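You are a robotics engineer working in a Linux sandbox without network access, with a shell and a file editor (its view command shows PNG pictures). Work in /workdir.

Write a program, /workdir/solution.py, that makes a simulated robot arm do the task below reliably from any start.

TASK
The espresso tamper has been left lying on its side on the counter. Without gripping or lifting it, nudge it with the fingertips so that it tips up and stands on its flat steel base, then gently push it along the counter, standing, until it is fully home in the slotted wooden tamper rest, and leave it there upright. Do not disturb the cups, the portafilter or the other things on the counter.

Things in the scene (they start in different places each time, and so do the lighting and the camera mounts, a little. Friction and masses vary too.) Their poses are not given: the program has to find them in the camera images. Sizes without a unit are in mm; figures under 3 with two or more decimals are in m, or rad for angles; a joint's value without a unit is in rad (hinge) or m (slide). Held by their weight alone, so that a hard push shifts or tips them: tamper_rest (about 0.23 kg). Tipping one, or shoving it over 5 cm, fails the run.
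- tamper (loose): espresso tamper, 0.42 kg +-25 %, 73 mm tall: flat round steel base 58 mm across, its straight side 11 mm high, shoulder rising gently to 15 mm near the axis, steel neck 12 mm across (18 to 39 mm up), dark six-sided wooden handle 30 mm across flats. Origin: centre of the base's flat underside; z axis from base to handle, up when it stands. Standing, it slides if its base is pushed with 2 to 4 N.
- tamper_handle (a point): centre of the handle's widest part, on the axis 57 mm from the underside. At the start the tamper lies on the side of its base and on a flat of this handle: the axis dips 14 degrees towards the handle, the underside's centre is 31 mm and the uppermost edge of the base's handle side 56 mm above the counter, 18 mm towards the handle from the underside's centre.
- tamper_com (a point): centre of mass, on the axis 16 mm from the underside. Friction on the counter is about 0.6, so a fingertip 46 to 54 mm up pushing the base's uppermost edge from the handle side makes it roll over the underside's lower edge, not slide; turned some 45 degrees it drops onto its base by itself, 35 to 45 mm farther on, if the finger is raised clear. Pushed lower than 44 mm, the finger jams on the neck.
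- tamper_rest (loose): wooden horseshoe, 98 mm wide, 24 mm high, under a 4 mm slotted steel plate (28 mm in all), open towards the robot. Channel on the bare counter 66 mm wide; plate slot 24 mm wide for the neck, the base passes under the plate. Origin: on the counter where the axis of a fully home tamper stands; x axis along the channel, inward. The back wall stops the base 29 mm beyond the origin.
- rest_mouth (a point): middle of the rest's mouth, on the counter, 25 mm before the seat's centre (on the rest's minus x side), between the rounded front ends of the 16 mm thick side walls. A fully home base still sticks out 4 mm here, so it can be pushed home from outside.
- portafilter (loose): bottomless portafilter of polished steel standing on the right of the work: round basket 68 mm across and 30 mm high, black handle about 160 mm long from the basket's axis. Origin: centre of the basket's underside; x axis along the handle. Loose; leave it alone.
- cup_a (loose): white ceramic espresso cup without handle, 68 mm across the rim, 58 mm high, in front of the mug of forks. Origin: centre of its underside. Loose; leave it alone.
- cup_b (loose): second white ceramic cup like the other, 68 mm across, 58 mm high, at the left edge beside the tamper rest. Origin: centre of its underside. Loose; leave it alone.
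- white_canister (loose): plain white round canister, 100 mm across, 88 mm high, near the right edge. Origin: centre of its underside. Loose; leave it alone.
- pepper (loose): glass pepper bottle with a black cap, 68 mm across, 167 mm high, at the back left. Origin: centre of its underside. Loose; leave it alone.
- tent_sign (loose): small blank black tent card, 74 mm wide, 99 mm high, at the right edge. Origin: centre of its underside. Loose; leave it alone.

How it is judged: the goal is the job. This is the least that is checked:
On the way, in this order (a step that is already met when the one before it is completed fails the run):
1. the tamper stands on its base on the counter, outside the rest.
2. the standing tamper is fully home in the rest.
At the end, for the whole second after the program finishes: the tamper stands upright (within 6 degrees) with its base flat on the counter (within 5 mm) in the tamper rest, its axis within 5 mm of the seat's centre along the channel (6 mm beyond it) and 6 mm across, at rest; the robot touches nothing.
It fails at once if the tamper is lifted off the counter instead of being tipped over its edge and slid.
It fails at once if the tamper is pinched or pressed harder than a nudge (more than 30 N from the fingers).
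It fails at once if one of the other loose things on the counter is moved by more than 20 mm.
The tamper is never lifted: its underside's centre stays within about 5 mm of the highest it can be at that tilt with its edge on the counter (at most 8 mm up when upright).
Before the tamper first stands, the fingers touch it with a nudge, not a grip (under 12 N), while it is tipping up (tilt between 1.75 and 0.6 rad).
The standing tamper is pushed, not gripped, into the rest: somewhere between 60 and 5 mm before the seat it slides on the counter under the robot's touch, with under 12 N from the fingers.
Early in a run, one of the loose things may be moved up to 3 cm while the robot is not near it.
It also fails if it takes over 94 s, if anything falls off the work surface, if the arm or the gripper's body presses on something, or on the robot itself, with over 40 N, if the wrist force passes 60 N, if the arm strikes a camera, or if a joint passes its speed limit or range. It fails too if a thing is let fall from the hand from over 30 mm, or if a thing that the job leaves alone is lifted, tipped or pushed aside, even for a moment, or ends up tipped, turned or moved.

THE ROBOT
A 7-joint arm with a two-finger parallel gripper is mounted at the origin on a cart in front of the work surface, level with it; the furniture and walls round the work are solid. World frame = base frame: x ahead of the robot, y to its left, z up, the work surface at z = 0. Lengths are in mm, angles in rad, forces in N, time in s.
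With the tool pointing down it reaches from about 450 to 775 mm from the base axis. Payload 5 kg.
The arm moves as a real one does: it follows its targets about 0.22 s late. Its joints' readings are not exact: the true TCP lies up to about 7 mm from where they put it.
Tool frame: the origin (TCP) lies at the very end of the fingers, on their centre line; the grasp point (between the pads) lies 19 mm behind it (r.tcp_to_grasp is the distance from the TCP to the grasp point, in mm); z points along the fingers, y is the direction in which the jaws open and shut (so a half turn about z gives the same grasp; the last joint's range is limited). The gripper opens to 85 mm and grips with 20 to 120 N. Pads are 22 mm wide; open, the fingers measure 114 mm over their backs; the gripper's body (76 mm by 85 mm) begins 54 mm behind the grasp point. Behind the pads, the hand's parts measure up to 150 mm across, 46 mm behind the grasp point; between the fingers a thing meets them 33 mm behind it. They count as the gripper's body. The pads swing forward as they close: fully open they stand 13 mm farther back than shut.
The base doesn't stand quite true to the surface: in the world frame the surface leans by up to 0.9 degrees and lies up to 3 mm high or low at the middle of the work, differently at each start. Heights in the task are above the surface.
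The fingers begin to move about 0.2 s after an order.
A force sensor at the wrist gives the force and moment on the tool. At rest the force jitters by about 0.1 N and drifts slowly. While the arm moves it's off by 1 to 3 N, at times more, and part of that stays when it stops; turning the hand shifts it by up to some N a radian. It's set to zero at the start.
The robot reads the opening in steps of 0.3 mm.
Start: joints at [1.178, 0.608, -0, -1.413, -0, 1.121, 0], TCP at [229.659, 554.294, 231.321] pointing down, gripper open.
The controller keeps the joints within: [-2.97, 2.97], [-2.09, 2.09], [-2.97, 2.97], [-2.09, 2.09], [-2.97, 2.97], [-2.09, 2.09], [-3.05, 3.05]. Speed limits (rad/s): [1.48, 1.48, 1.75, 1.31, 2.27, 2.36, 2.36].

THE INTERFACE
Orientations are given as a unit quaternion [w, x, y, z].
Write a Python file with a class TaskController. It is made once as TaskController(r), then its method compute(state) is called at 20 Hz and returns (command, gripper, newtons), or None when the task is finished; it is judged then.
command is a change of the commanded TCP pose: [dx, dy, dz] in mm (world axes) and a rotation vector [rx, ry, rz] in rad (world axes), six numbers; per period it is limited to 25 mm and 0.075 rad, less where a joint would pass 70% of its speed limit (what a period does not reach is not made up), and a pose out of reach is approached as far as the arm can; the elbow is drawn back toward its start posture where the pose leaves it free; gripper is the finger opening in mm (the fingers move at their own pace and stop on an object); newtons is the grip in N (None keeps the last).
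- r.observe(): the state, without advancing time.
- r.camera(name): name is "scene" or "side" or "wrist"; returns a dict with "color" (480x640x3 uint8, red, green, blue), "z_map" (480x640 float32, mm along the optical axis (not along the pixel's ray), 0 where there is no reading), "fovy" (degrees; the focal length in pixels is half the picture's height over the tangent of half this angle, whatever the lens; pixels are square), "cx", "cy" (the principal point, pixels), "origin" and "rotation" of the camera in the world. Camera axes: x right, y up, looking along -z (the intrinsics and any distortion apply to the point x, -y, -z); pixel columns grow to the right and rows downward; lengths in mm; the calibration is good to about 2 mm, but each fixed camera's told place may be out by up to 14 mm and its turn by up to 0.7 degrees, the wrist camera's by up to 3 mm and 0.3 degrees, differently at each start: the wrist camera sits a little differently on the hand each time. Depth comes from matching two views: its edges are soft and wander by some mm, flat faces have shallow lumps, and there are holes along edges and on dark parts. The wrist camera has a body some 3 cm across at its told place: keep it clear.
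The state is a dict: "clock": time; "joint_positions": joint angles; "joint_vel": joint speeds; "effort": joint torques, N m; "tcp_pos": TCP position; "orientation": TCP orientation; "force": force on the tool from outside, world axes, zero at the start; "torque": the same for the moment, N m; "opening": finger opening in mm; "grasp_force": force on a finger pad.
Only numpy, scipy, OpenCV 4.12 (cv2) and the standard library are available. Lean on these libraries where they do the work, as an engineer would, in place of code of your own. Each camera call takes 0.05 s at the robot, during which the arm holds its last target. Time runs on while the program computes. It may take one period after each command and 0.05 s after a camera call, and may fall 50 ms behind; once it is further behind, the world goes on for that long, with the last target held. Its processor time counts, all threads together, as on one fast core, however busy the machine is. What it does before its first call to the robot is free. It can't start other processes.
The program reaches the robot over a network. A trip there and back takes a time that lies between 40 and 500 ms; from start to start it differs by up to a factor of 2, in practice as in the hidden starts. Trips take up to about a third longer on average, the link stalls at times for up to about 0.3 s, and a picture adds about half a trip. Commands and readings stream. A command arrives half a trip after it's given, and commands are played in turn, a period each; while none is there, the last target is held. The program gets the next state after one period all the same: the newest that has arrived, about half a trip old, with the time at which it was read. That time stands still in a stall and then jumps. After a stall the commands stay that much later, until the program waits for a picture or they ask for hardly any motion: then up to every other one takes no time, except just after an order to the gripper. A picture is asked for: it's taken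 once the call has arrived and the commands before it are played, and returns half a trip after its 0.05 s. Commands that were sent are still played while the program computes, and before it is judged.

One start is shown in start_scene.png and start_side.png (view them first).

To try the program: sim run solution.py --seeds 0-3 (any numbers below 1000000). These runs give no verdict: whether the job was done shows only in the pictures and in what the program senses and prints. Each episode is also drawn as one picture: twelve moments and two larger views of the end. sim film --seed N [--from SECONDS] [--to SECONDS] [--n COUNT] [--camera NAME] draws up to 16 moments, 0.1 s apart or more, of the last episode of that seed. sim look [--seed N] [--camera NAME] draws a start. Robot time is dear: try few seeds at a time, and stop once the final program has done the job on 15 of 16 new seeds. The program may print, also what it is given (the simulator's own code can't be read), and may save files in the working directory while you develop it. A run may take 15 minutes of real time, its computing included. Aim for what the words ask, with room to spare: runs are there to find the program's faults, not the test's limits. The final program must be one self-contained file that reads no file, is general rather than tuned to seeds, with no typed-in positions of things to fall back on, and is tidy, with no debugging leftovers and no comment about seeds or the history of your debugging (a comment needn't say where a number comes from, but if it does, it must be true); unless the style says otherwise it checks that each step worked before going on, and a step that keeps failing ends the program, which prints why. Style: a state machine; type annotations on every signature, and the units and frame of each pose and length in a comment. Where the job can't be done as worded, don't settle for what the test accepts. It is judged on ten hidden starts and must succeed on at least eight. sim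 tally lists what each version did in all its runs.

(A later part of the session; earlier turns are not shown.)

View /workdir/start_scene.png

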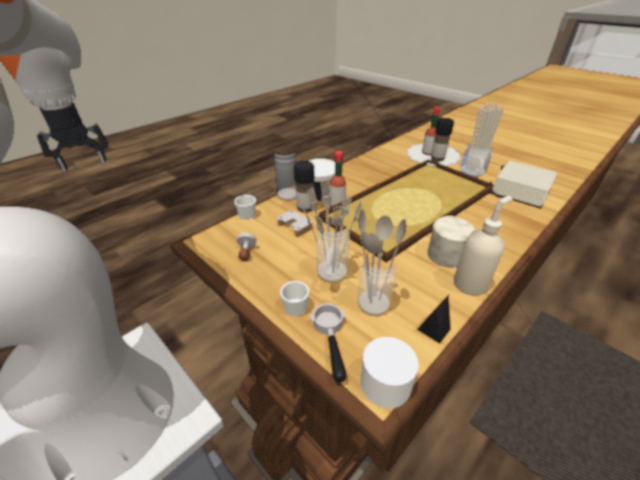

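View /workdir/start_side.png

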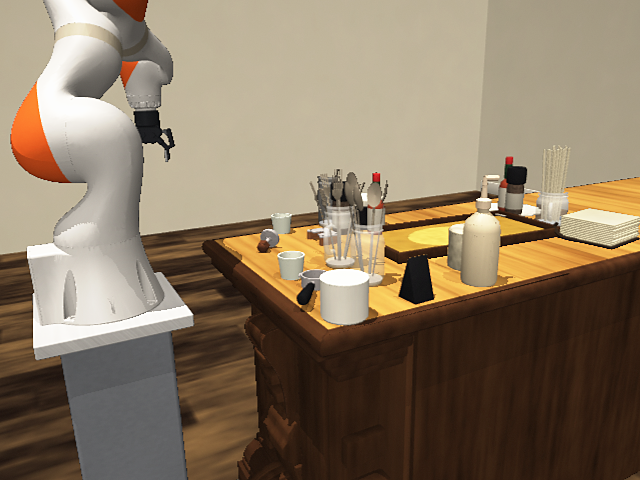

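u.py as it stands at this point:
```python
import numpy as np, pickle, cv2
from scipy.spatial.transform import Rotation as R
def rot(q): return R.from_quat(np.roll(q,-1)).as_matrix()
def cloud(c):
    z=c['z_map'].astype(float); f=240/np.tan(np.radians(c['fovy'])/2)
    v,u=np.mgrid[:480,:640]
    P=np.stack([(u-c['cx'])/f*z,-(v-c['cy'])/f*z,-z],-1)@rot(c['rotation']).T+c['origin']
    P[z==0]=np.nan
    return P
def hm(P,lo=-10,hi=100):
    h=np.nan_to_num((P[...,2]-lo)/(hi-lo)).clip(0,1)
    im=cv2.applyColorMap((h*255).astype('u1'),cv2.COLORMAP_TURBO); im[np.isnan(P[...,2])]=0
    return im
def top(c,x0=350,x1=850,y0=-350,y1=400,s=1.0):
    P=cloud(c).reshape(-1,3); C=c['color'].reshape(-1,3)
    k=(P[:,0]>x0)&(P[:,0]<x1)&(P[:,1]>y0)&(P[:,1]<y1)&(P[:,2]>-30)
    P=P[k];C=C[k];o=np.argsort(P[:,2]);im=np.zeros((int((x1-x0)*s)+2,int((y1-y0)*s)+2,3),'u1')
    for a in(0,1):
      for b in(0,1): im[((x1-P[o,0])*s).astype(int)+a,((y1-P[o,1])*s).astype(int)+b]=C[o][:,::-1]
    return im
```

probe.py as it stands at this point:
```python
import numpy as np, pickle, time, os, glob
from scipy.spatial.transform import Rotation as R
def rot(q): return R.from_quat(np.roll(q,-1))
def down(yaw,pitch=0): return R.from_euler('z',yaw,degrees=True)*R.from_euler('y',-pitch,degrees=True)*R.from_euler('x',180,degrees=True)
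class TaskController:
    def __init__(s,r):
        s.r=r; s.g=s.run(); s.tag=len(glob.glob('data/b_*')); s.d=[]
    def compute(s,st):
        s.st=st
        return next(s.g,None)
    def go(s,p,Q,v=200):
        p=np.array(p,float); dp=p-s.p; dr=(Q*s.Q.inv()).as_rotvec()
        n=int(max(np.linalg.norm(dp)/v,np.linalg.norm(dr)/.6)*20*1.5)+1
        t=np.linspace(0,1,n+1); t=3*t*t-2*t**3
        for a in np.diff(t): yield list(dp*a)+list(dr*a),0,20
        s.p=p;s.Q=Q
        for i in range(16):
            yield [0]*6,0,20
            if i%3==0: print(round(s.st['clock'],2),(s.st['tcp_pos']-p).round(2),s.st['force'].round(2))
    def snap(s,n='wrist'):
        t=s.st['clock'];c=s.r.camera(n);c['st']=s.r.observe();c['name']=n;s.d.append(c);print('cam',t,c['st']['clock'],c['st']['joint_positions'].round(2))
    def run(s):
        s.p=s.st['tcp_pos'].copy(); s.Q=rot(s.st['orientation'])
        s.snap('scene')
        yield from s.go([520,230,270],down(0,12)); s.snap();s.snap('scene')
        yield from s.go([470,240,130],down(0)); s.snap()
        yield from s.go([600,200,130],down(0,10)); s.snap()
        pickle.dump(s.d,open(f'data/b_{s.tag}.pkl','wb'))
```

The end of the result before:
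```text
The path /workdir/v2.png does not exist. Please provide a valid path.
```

```bash
cd /workdir; cat >> u.py <<'E'
def plane(P):
    p=P.reshape(-1,3)[::7]; p=p[np.isfinite(p[:,2])]; p=p[(abs(p[:,2])<25)&(p[:,0]<900)&(p[:,0]>370)]
    A=np.c_[p[:,0]-550,p[:,1]-230,np.ones(len(p))]; k=np.ones(len(p),bool)
    for t in(15,8,5,3,2,2):
        w=np.linalg.lstsq(A[k],p[k,2],rcond=None)[0]; e=p[:,2]-A@w; k=abs(e)<t
    return w,e[k].std()
def flat(P):
    w,_=plane(P); Q=P.copy(); Q[...,2]-=(P[...,0]-550)*w[0]+(P[...,1]-230)*w[1]+w[2]; return Q
E
python3 -c "
from u import *
np.set_printoptions(precision=3,suppress=True)
d=pickle.load(open(f'data/b_0.pkl','rb'))
ims=[]
for c in d:
  P=cloud(c);w,s=plane(P);print(c['name'],np.degrees(w[:2]),w[2],s,c['fovy'],c['cx'],c['cy'],c['origin'])
  if c['name']=='wrist':
    T=rot(c['st']['orientation']);L=(P-c['st']['tcp_pos'])@T
    print(T.T@(c['origin']-c['st']['tcp_pos']))
    print(L[333,385],L[333,420],L[340,385],L[340,420],L[360,390],L[360,428])
    ims.append(hm(flat(P),-4,4))
    F=flat(P);h=F[...,2];print(np.nanmedian(h[(h>22)&(h<34)]))
cv2.imwrite('v.png',np.hstack(ims))
cv2.imwrite('t.png',np.hstack([cv2.resize(d[3]['color'][140:400,180:480,::-1],None,fx=3,fy=3,interpolation=cv2.INTER_CUBIC),cv2.resize(d[4]['color'][60:320,250:520,::-1],None,fx=3,fy=3,interpolation=cv2.INTER_CUBIC)]))
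"
```

View /workdir/v.png

View /workdir/t.png

```text
scene [-0.38   1.048] 16.87165678545355 1.0902556431850658 69.02918490558817 314.83972560160936 239.8272939015144 [  82.055 -523.554  637.599]
wrist [0.542 1.095] 8.373573230209416 0.8095469641942549 51.69225376868312 325.4193927873322 249.25348880035617 [570.177 252.198 425.531]
[  81.402  -22.2   -141.693]
[ 9.007 -4.202 -6.372] [5.396 7.912 0.363] [  9.024  -4.698 -10.751] [  8.674   5.827 -10.131] [  8.797  -4.533 -21.582] [  8.841   5.948 -21.666]
28.062790887616508
scene [-0.421  1.013] 16.658604080820027 1.0974590472234507 69.02918490558817 314.83972560160936 239.8272939015144 [  82.055 -523.554  637.599]
wrist [0.546 1.07 ] 8.270056425293127 0.7160443377712523 51.69225376868312 325.4193927873322 249.25348880035617 [551.43  262.188 271.73 ]
[  81.421  -22.245 -141.757]
[ 8.95  -4.225 -6.245] [2.019 9.22  6.702] [  8.863  -4.696 -10.441] [  8.655   5.803 -10.076] [  8.973  -4.613 -21.863] [  9.05    5.836 -22.001]
28.872783107445905
wrist [0.589 1.03 ] 7.940398317758332 0.7080332336770838 51.69225376868312 325.4193927873322 249.25348880035617 [655.561 222.198 283.691]
[  81.431  -22.206 -141.769]
[ 8.809 -4.144 -5.978] [4.925 8.115 1.271] [ 8.42  -4.544 -9.638] [ 8.547  5.891 -9.878] [  9.214  -4.627 -22.261] [  9.213   5.819 -22.27 ]
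28.005555401974156
```

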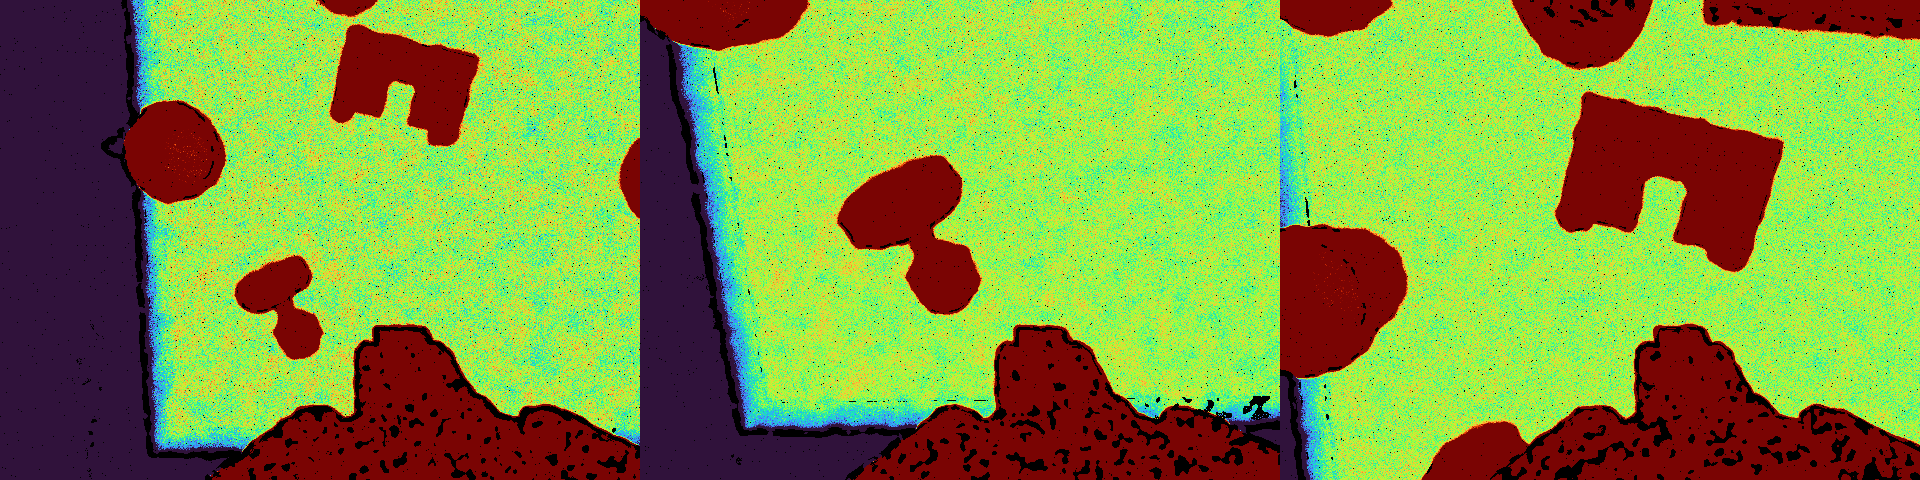

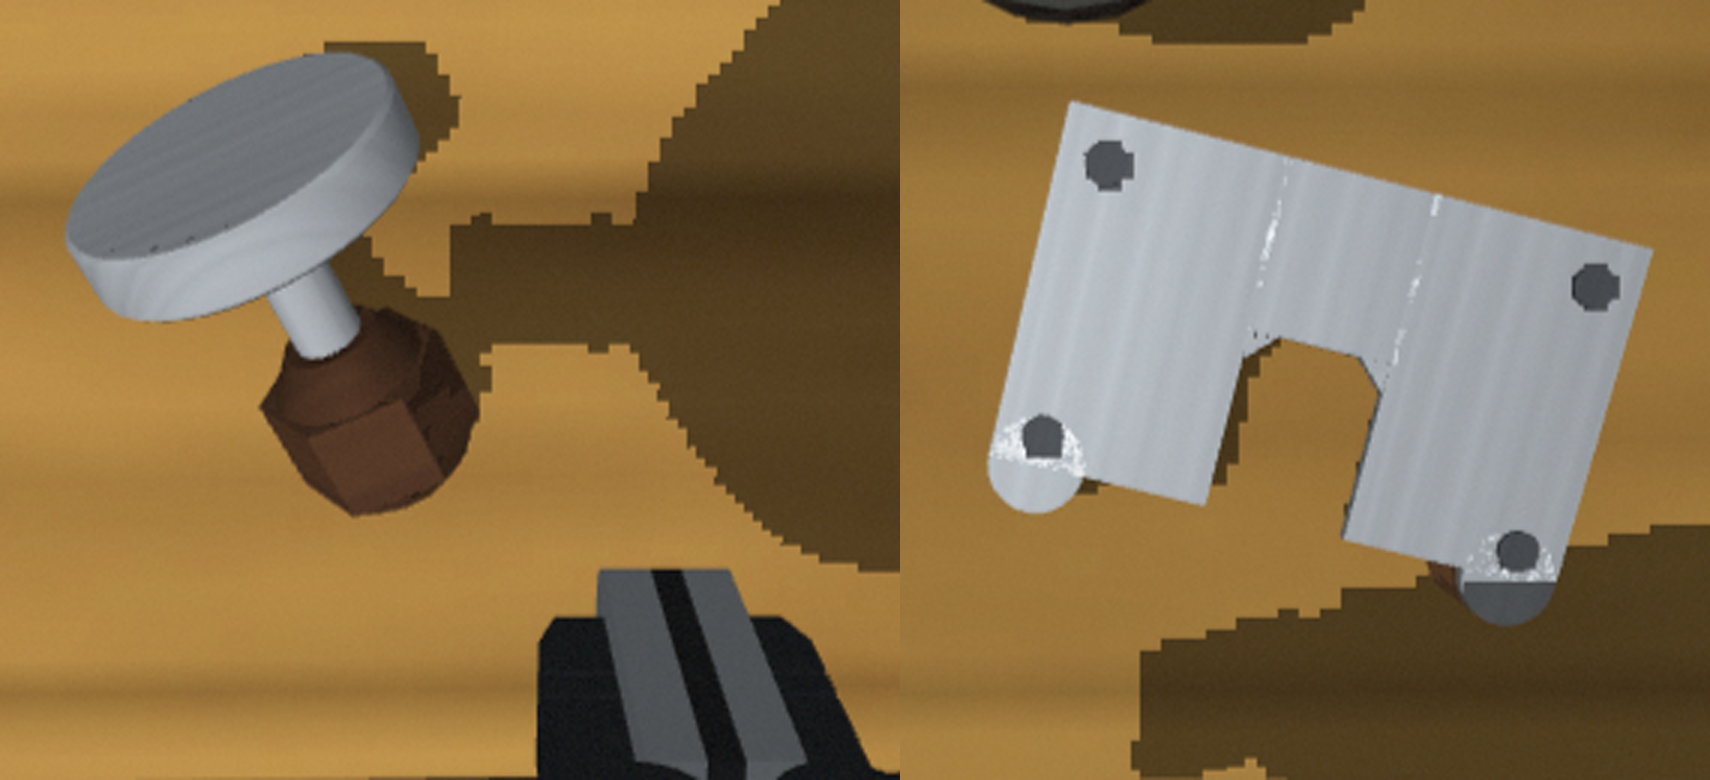

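```bash
cd /workdir; python3 - <<'E'
s=open('probe.py').read()
s=s[:s.index('    def run')].replace("if i%3==0: print(round(s.st['clock'],2),(s.st['tcp_pos']-p).round(2),s.st['force'].round(2))","").replace(";print('cam',t,c['st']['clock'],c['st']['joint_positions'].round(2))","")
s+='''    def run(s):
        s.p=s.st['tcp_pos'].copy(); s.Q=rot(s.st['orientation'])
        s.snap('scene'); tag=int(abs(s.d[0]['origin'][0]*1000))%100000; print(tag)
        yield from s.go([530,220,290],down(0,12),300); s.snap()
        yield from s.go([470,250,130],down(0),300); s.snap()
        pickle.dump(s.d,open(f'data/c_{tag}.pkl','wb'))
'''
open('probe.py','w').write(s)
E
sim run probe.py --seeds 1-9 | grep -A1 printed | grep -v -e printed -e '--' | xargs
python3 -c "
from u import *
import glob
D=[pickle.load(open(f,'rb')) for f in sorted(glob.glob('data/c_*'))];print(sorted(glob.glob('data/c_*')))
cv2.imwrite('v.png',np.vstack([np.hstack([d[1]['color'][...,::-1] for d in D[i:i+3]]) for i in(0,3,6)]))
cv2.imwrite('t.png',np.vstack([np.hstack([hm(flat(cloud(d[1])),-5,80) for d in D[i:i+3]]) for i in(0,3,6)]))
for d in D:
  P=cloud(d[0]);k=(P[...,0]>400)&(P[...,0]<850)&(abs(P[...,1])<400);print(np.percentile(P[k][:,2],99.9),[ (np.degrees(plane(cloud(c))[0][:2]).round(2),plane(cloud(c))[0][2].round(1)) for c in d[1:]])
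"
```

View /workdir/v.png

View /workdir/t.png

```text
9435 72977 77311 98344 92781 8636 61405 75044 79975
['data/c_61405.pkl', 'data/c_72977.pkl', 'data/c_75044.pkl', 'data/c_77311.pkl', 'data/c_79975.pkl', 'data/c_8636.pkl', 'data/c_92781.pkl', 'data/c_9435.pkl', 'data/c_98344.pkl']
236.53962163126116 [(array([0.85, 0.99]), np.float64(6.7)), (array([0.82, 1.01]), np.float64(6.5))]
234.31282203838168 [(array([0.78, 0.85]), np.float64(4.9)), (array([0.77, 0.79]), np.float64(4.8))]
237.77917315265285 [(array([0.27, 0.18]), np.float64(3.1)), (array([0.27, 0.12]), np.float64(3.1))]
238.0478515879151 [(array([1.41, 0.76]), np.float64(4.6)), (array([1.38, 0.74]), np.float64(3.2))]
246.08594930744925 [(array([0.23, 0.01]), np.float64(5.7)), (array([ 0.21, -0.01]), np.float64(4.3))]
250.88340179461375 [(array([-0.07,  0.6 ]), np.float64(7.7)), (array([-0.09,  0.59]), np.float64(7.6))]
236.93204983144915 [(array([0.63, 1.1 ]), np.float64(7.2)), (array([0.61, 1.05]), np.float64(5.2))]
238.66193690397083 [(array([-0.17,  0.38]), np.float64(3.5)), (array([-0.16,  0.39]), np.float64(3.3))]
249.30387270462714 [(array([0.04, 0.26]), np.float64(5.3)), (array([0.02, 0.27]), np.float64(4.0))]
```

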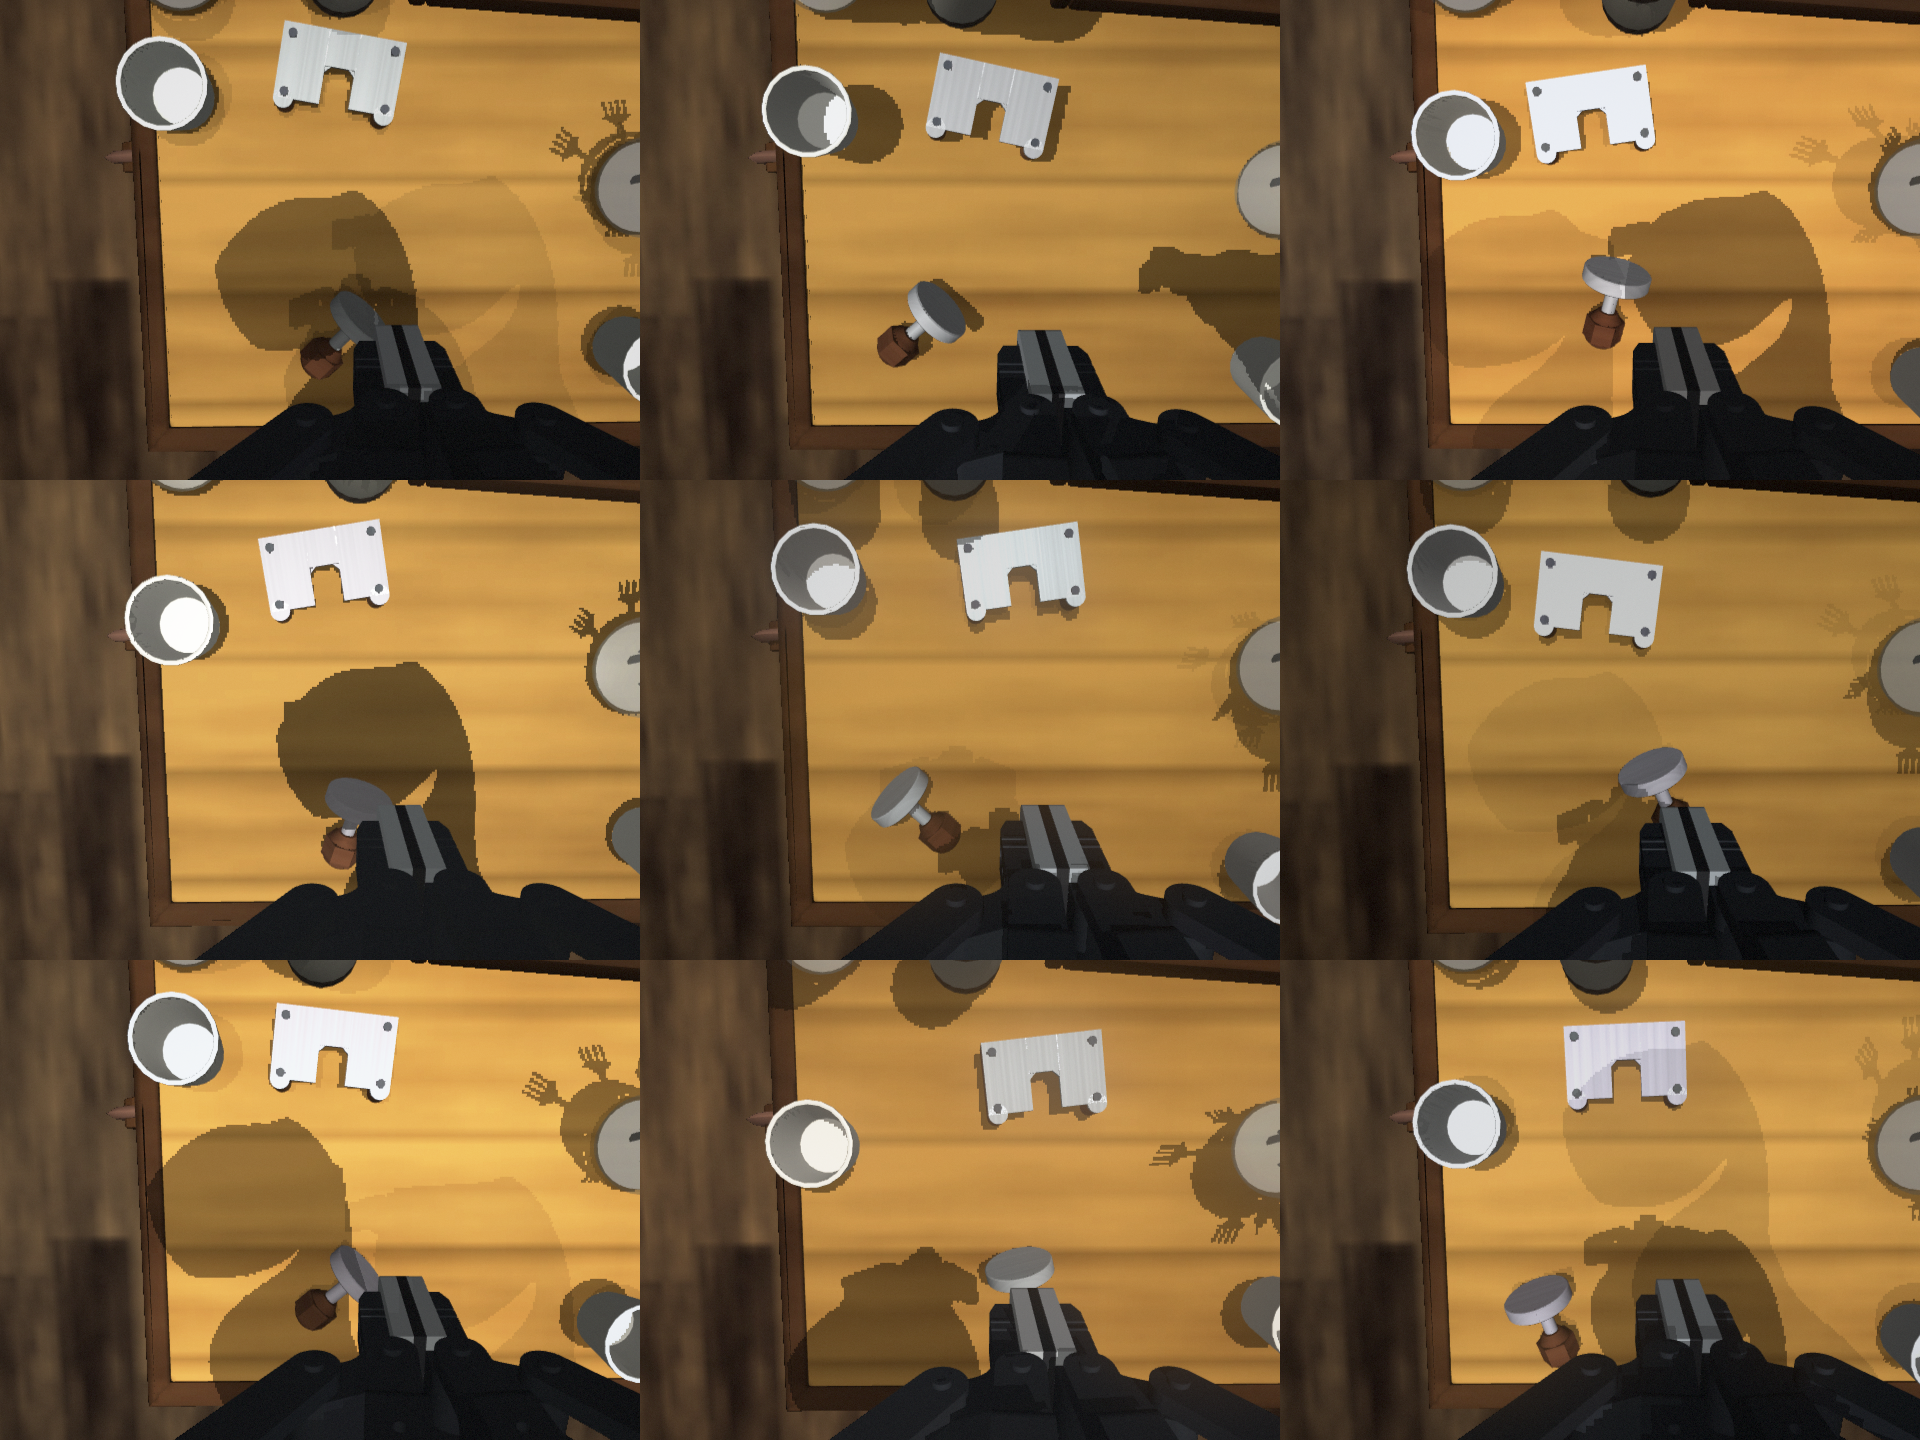

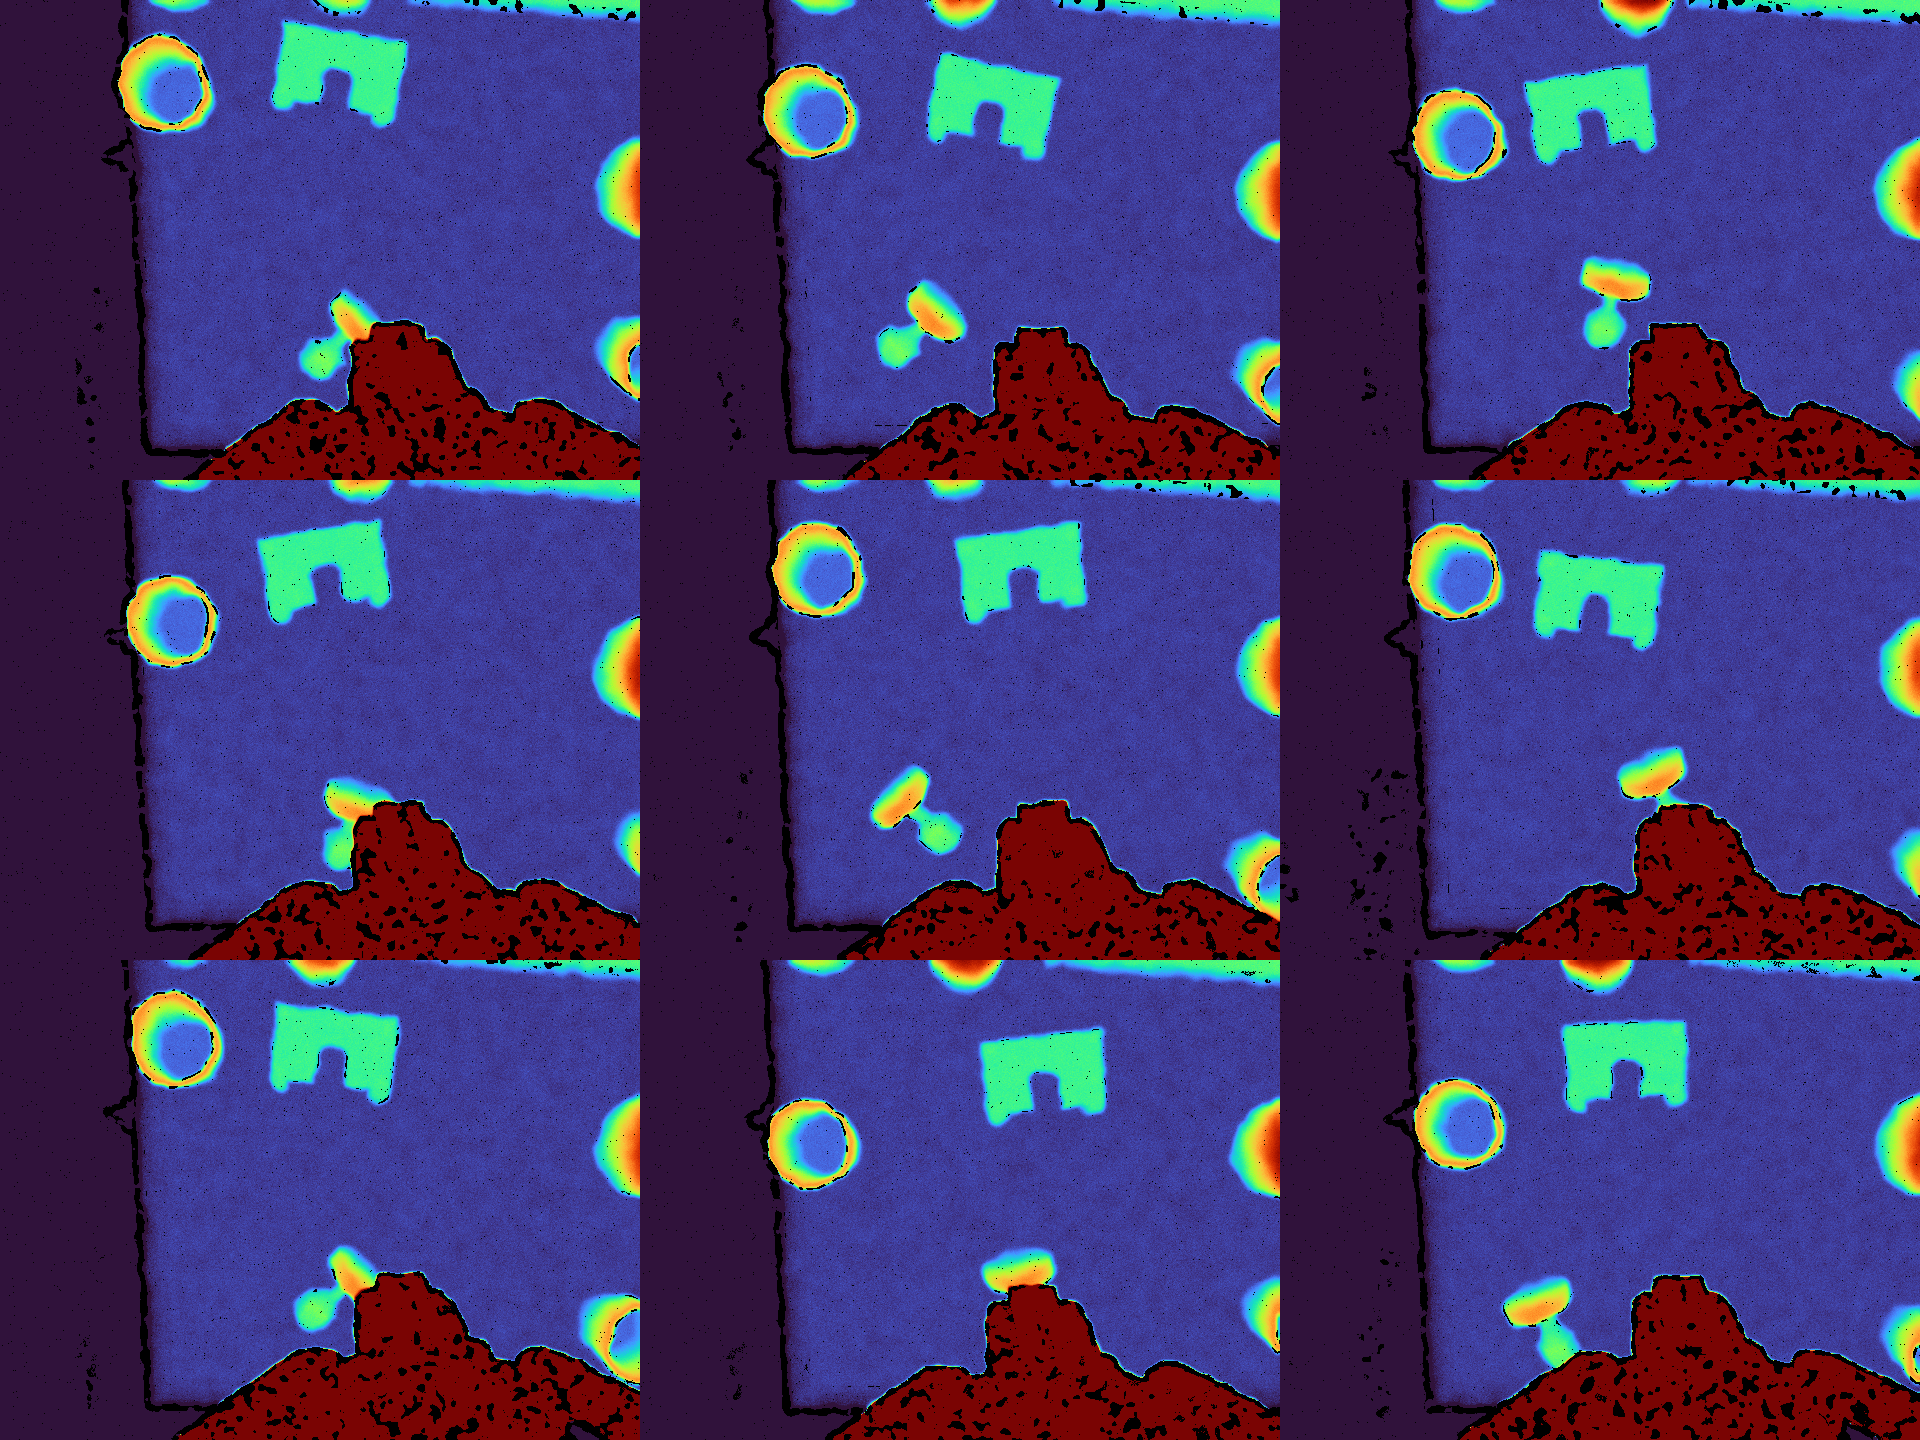

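```bash
cd /workdir; cat > m.py <<'E'
from u import *
import glob
np.set_printoptions(precision=2,suppress=True,linewidth=150)
D=[pickle.load(open(f,'rb')) for f in sorted(glob.glob('data/c_*'))]
def rays(c,u,v):
    f=240/np.tan(np.radians(c['fovy'])/2)
    return np.stack([(u-c['cx'])/f,-(v-c['cy'])/f,-np.ones_like(u)],-1)@rot(c['rotation']).T
ims=[];fi=[]
for d in D:
    c=d[2];T=rot(c['st']['orientation']);L=(cloud(c)-c['st']['tcp_pos'])@T
    k=(L[...,2]>-30)&(L[...,2]<-12)&(abs(L[...,1])<5)&(L[...,0]>3)
    print(c['fovy'],c['cx'],c['cy'],T.T@(c['origin']-c['st']['tcp_pos']),np.median(L[k][:,0]),c['st']['opening'])
    x0=np.median(L[k][:,0])
    # rectify onto the pads' edge plane
    y,z=np.meshgrid(np.arange(-20,20,.2),np.arange(10,-50,-.2))
    W=np.stack([np.full_like(y,x0),y,z],-1)@T.T+c['st']['tcp_pos']
    def samp(c,W):
        C=(W-c['origin'])@rot(c['rotation']);f=240/np.tan(np.radians(c['fovy'])/2)
        return cv2.remap(c['color'][...,::-1].copy(),(c['cx']+f*C[...,0]/-C[...,2]).astype('f4'),(c['cy']-f*C[...,1]/-C[...,2]).astype('f4'),cv2.INTER_LINEAR)
    im=cv2.convertScaleAbs(samp(c,W),alpha=2);im[50,::4]=(0,0,255);im[::4,100]=(0,0,255);fi.append(im)
    c=d[1];P=cloud(c);w,_=plane(P);F=flat(P)
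    m=((abs(F[...,2]-28)<2.5)&(F[...,0]>570)&(F[...,0]<720)).astype('u1');m=cv2.morphologyEx(m,cv2.MORPH_OPEN,np.ones((5,5)))
    n,l,s,_=cv2.connectedComponentsWithStats(m);p=F[l==1+s[1:,4].argmax()]
    (cx,cy),(a,b),ang=cv2.minAreaRect(p[:,:2].astype('f4'));ang=np.radians((ang+45)%90-45);print('   rest',cx,cy,np.degrees(ang),np.median(p[:,2]))
    y,x=np.meshgrid(np.arange(60,-60,-.2),np.arange(45,-45,-.2))
    X=cx+x*np.cos(ang)-y*np.sin(ang);Y=cy+x*np.sin(ang)+y*np.cos(ang)
    im=samp(c,np.stack([X,Y,28+(X-550)*w[0]+(Y-230)*w[1]+w[2]],-1));im[25::50,::3]=(255,0,0);im[::3,::50]=(255,0,0);ims.append(im)
cv2.imwrite('v.png',np.vstack([np.hstack(ims[:3]),np.hstack(ims[3:6]),np.hstack(fi)]))
E
python3 m.py
```

View /workdir/v.png

```text
51.69225376868312 325.4193927873322 249.25348880035617 [  81.42  -22.21 -141.76] 10.534432716092649 0.0
   rest 674.51953125 232.05487060546875 -9.241584777832031 28.094017279638702
51.69225376868312 325.4193927873322 249.25348880035617 [  81.41  -22.24 -141.75] 8.303044561074445 0.0
   rest 649.9530639648438 221.7314453125 -11.038047790527344 27.952300691322396
51.69225376868312 325.4193927873322 249.25348880035617 [  81.41  -22.24 -141.76] 9.558636426602877 0.0
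   rest 643.5777587890625 254.75390625 8.119370460510254 28.08590868743104
51.69225376868312 325.4193927873322 249.25348880035617 [  81.42  -22.21 -141.74] 11.065452587319564 0.0
   rest 661.6351928710938 243.60011291503906 8.699822425842285 27.877536477931358
51.69225376868312 325.4193927873322 249.25348880035617 [  81.42  -22.19 -141.74] 10.929182036861505 0.0
   rest 660.7575073242188 197.62368774414062 7.5466694831848145 27.79924569147861
51.69225376868312 325.4193927873322 249.25348880035617 [  81.44  -22.24 -141.81] 10.507185606993712 0.0
   rest 638.9744873046875 250.13961791992188 -7.642219543457031 28.069726459898682
51.69225376868312 325.4193927873322 249.25348880035617 [  81.42  -22.21 -141.75] 12.860784174076787 0.0
   rest 660.1134643554688 236.11766052246094 -6.572990417480469 27.7577857831156
51.69225376868312 325.4193927873322 249.25348880035617 [  81.41  -22.21 -141.76] 9.178987106599028 0.0
   rest 642.2297973632812 177.97186279296875 6.834328651428223 28.005195178079642
51.69225376868312 325.4193927873322 249.25348880035617 [  81.42  -22.19 -141.74] 11.186059289414533 0.0
   rest 651.0050659179688 226.04293823242188 3.499964714050293 27.883560154602407
```

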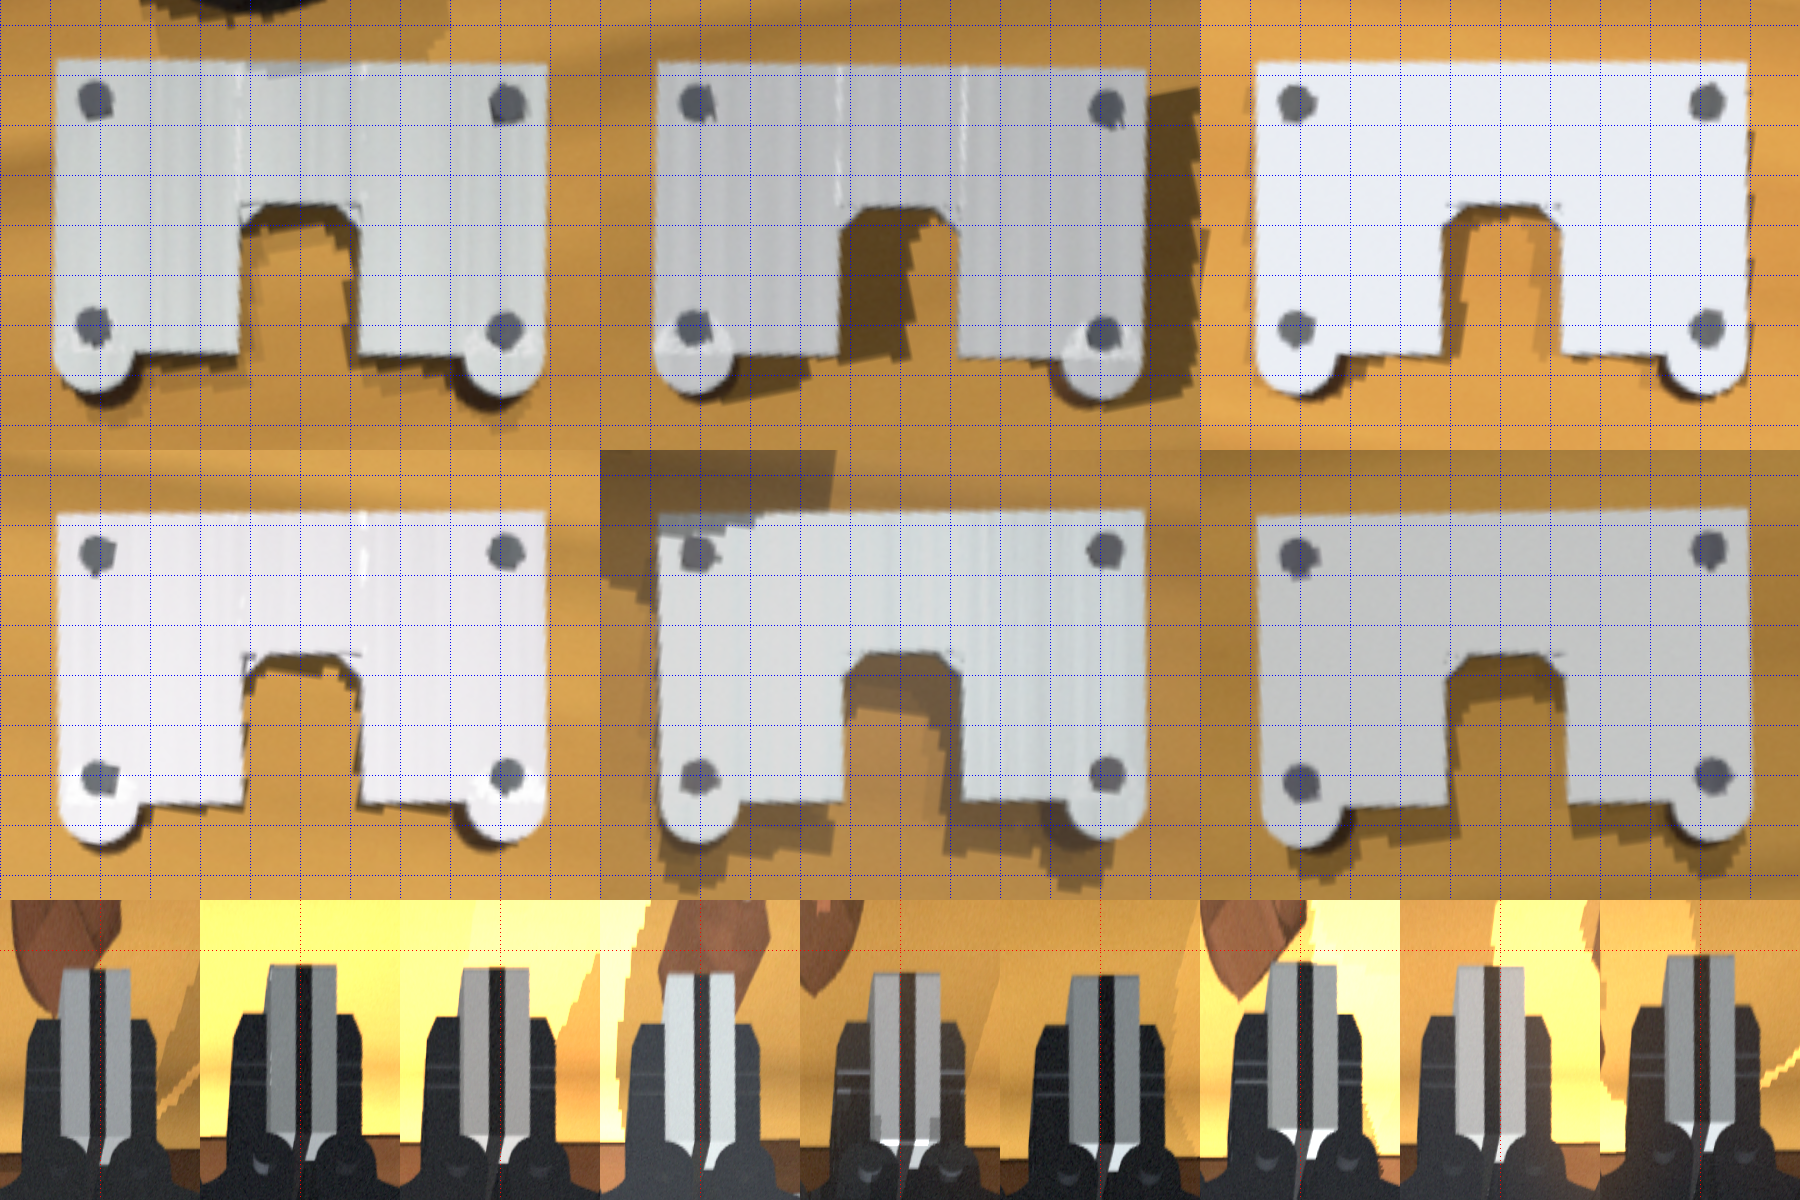

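```bash
cd /workdir; cat > m.py <<'E'
from u import *
import glob
np.set_printoptions(precision=1,suppress=True,linewidth=150)
D=[pickle.load(open(f,'rb')) for f in sorted(glob.glob('data/c_*'))]
ims=[]
for d in D:
    im=np.zeros((500,600),'f4')-5
    for c in d[:2]:
        F=flat(cloud(c)).reshape(-1,3);k=(F[:,0]>351)&(F[:,0]<849)&(F[:,1]>-149)&(F[:,1]<449)&(F[:,2]<270)
        p=F[k];np.maximum.at(im,((850-p[:,0]).astype(int),(450-p[:,1]).astype(int)),p[:,2])
    im=cv2.dilate(im,np.ones((3,3)));v=cv2.applyColorMap(((im+5)/250*255).clip(0,255).astype('u1'),cv2.COLORMAP_TURBO);v[50::100,::4]=255;v[::4,50::100]=255;ims.append(v)
    F=flat(cloud(d[1]));k=(F[...,2]>33)&(F[...,2]<200)&(F[...,0]>660)&(F[...,1]<300)&(F[...,1]>170)
    if k.any(): p=F[k];print(p[p[:,0].argmin()])
    else: print('-')
cv2.imwrite('v.png',np.vstack([np.hstack(ims[i:i+3]) for i in(0,3,6)]))
E
python3 m.py
```

View /workdir/v.png

```text
[722.7 225.5  44.2]
[714.2 249.1  34.8]
[710.6 220.   33.1]
[717.5 224.9  49.4]
[721.1 255.6  47.7]
[724.7 204.3  36.6]
[714.2 245.7  58. ]
[710.8 236.9  58. ]
[710.4 248.5  66.8]
```

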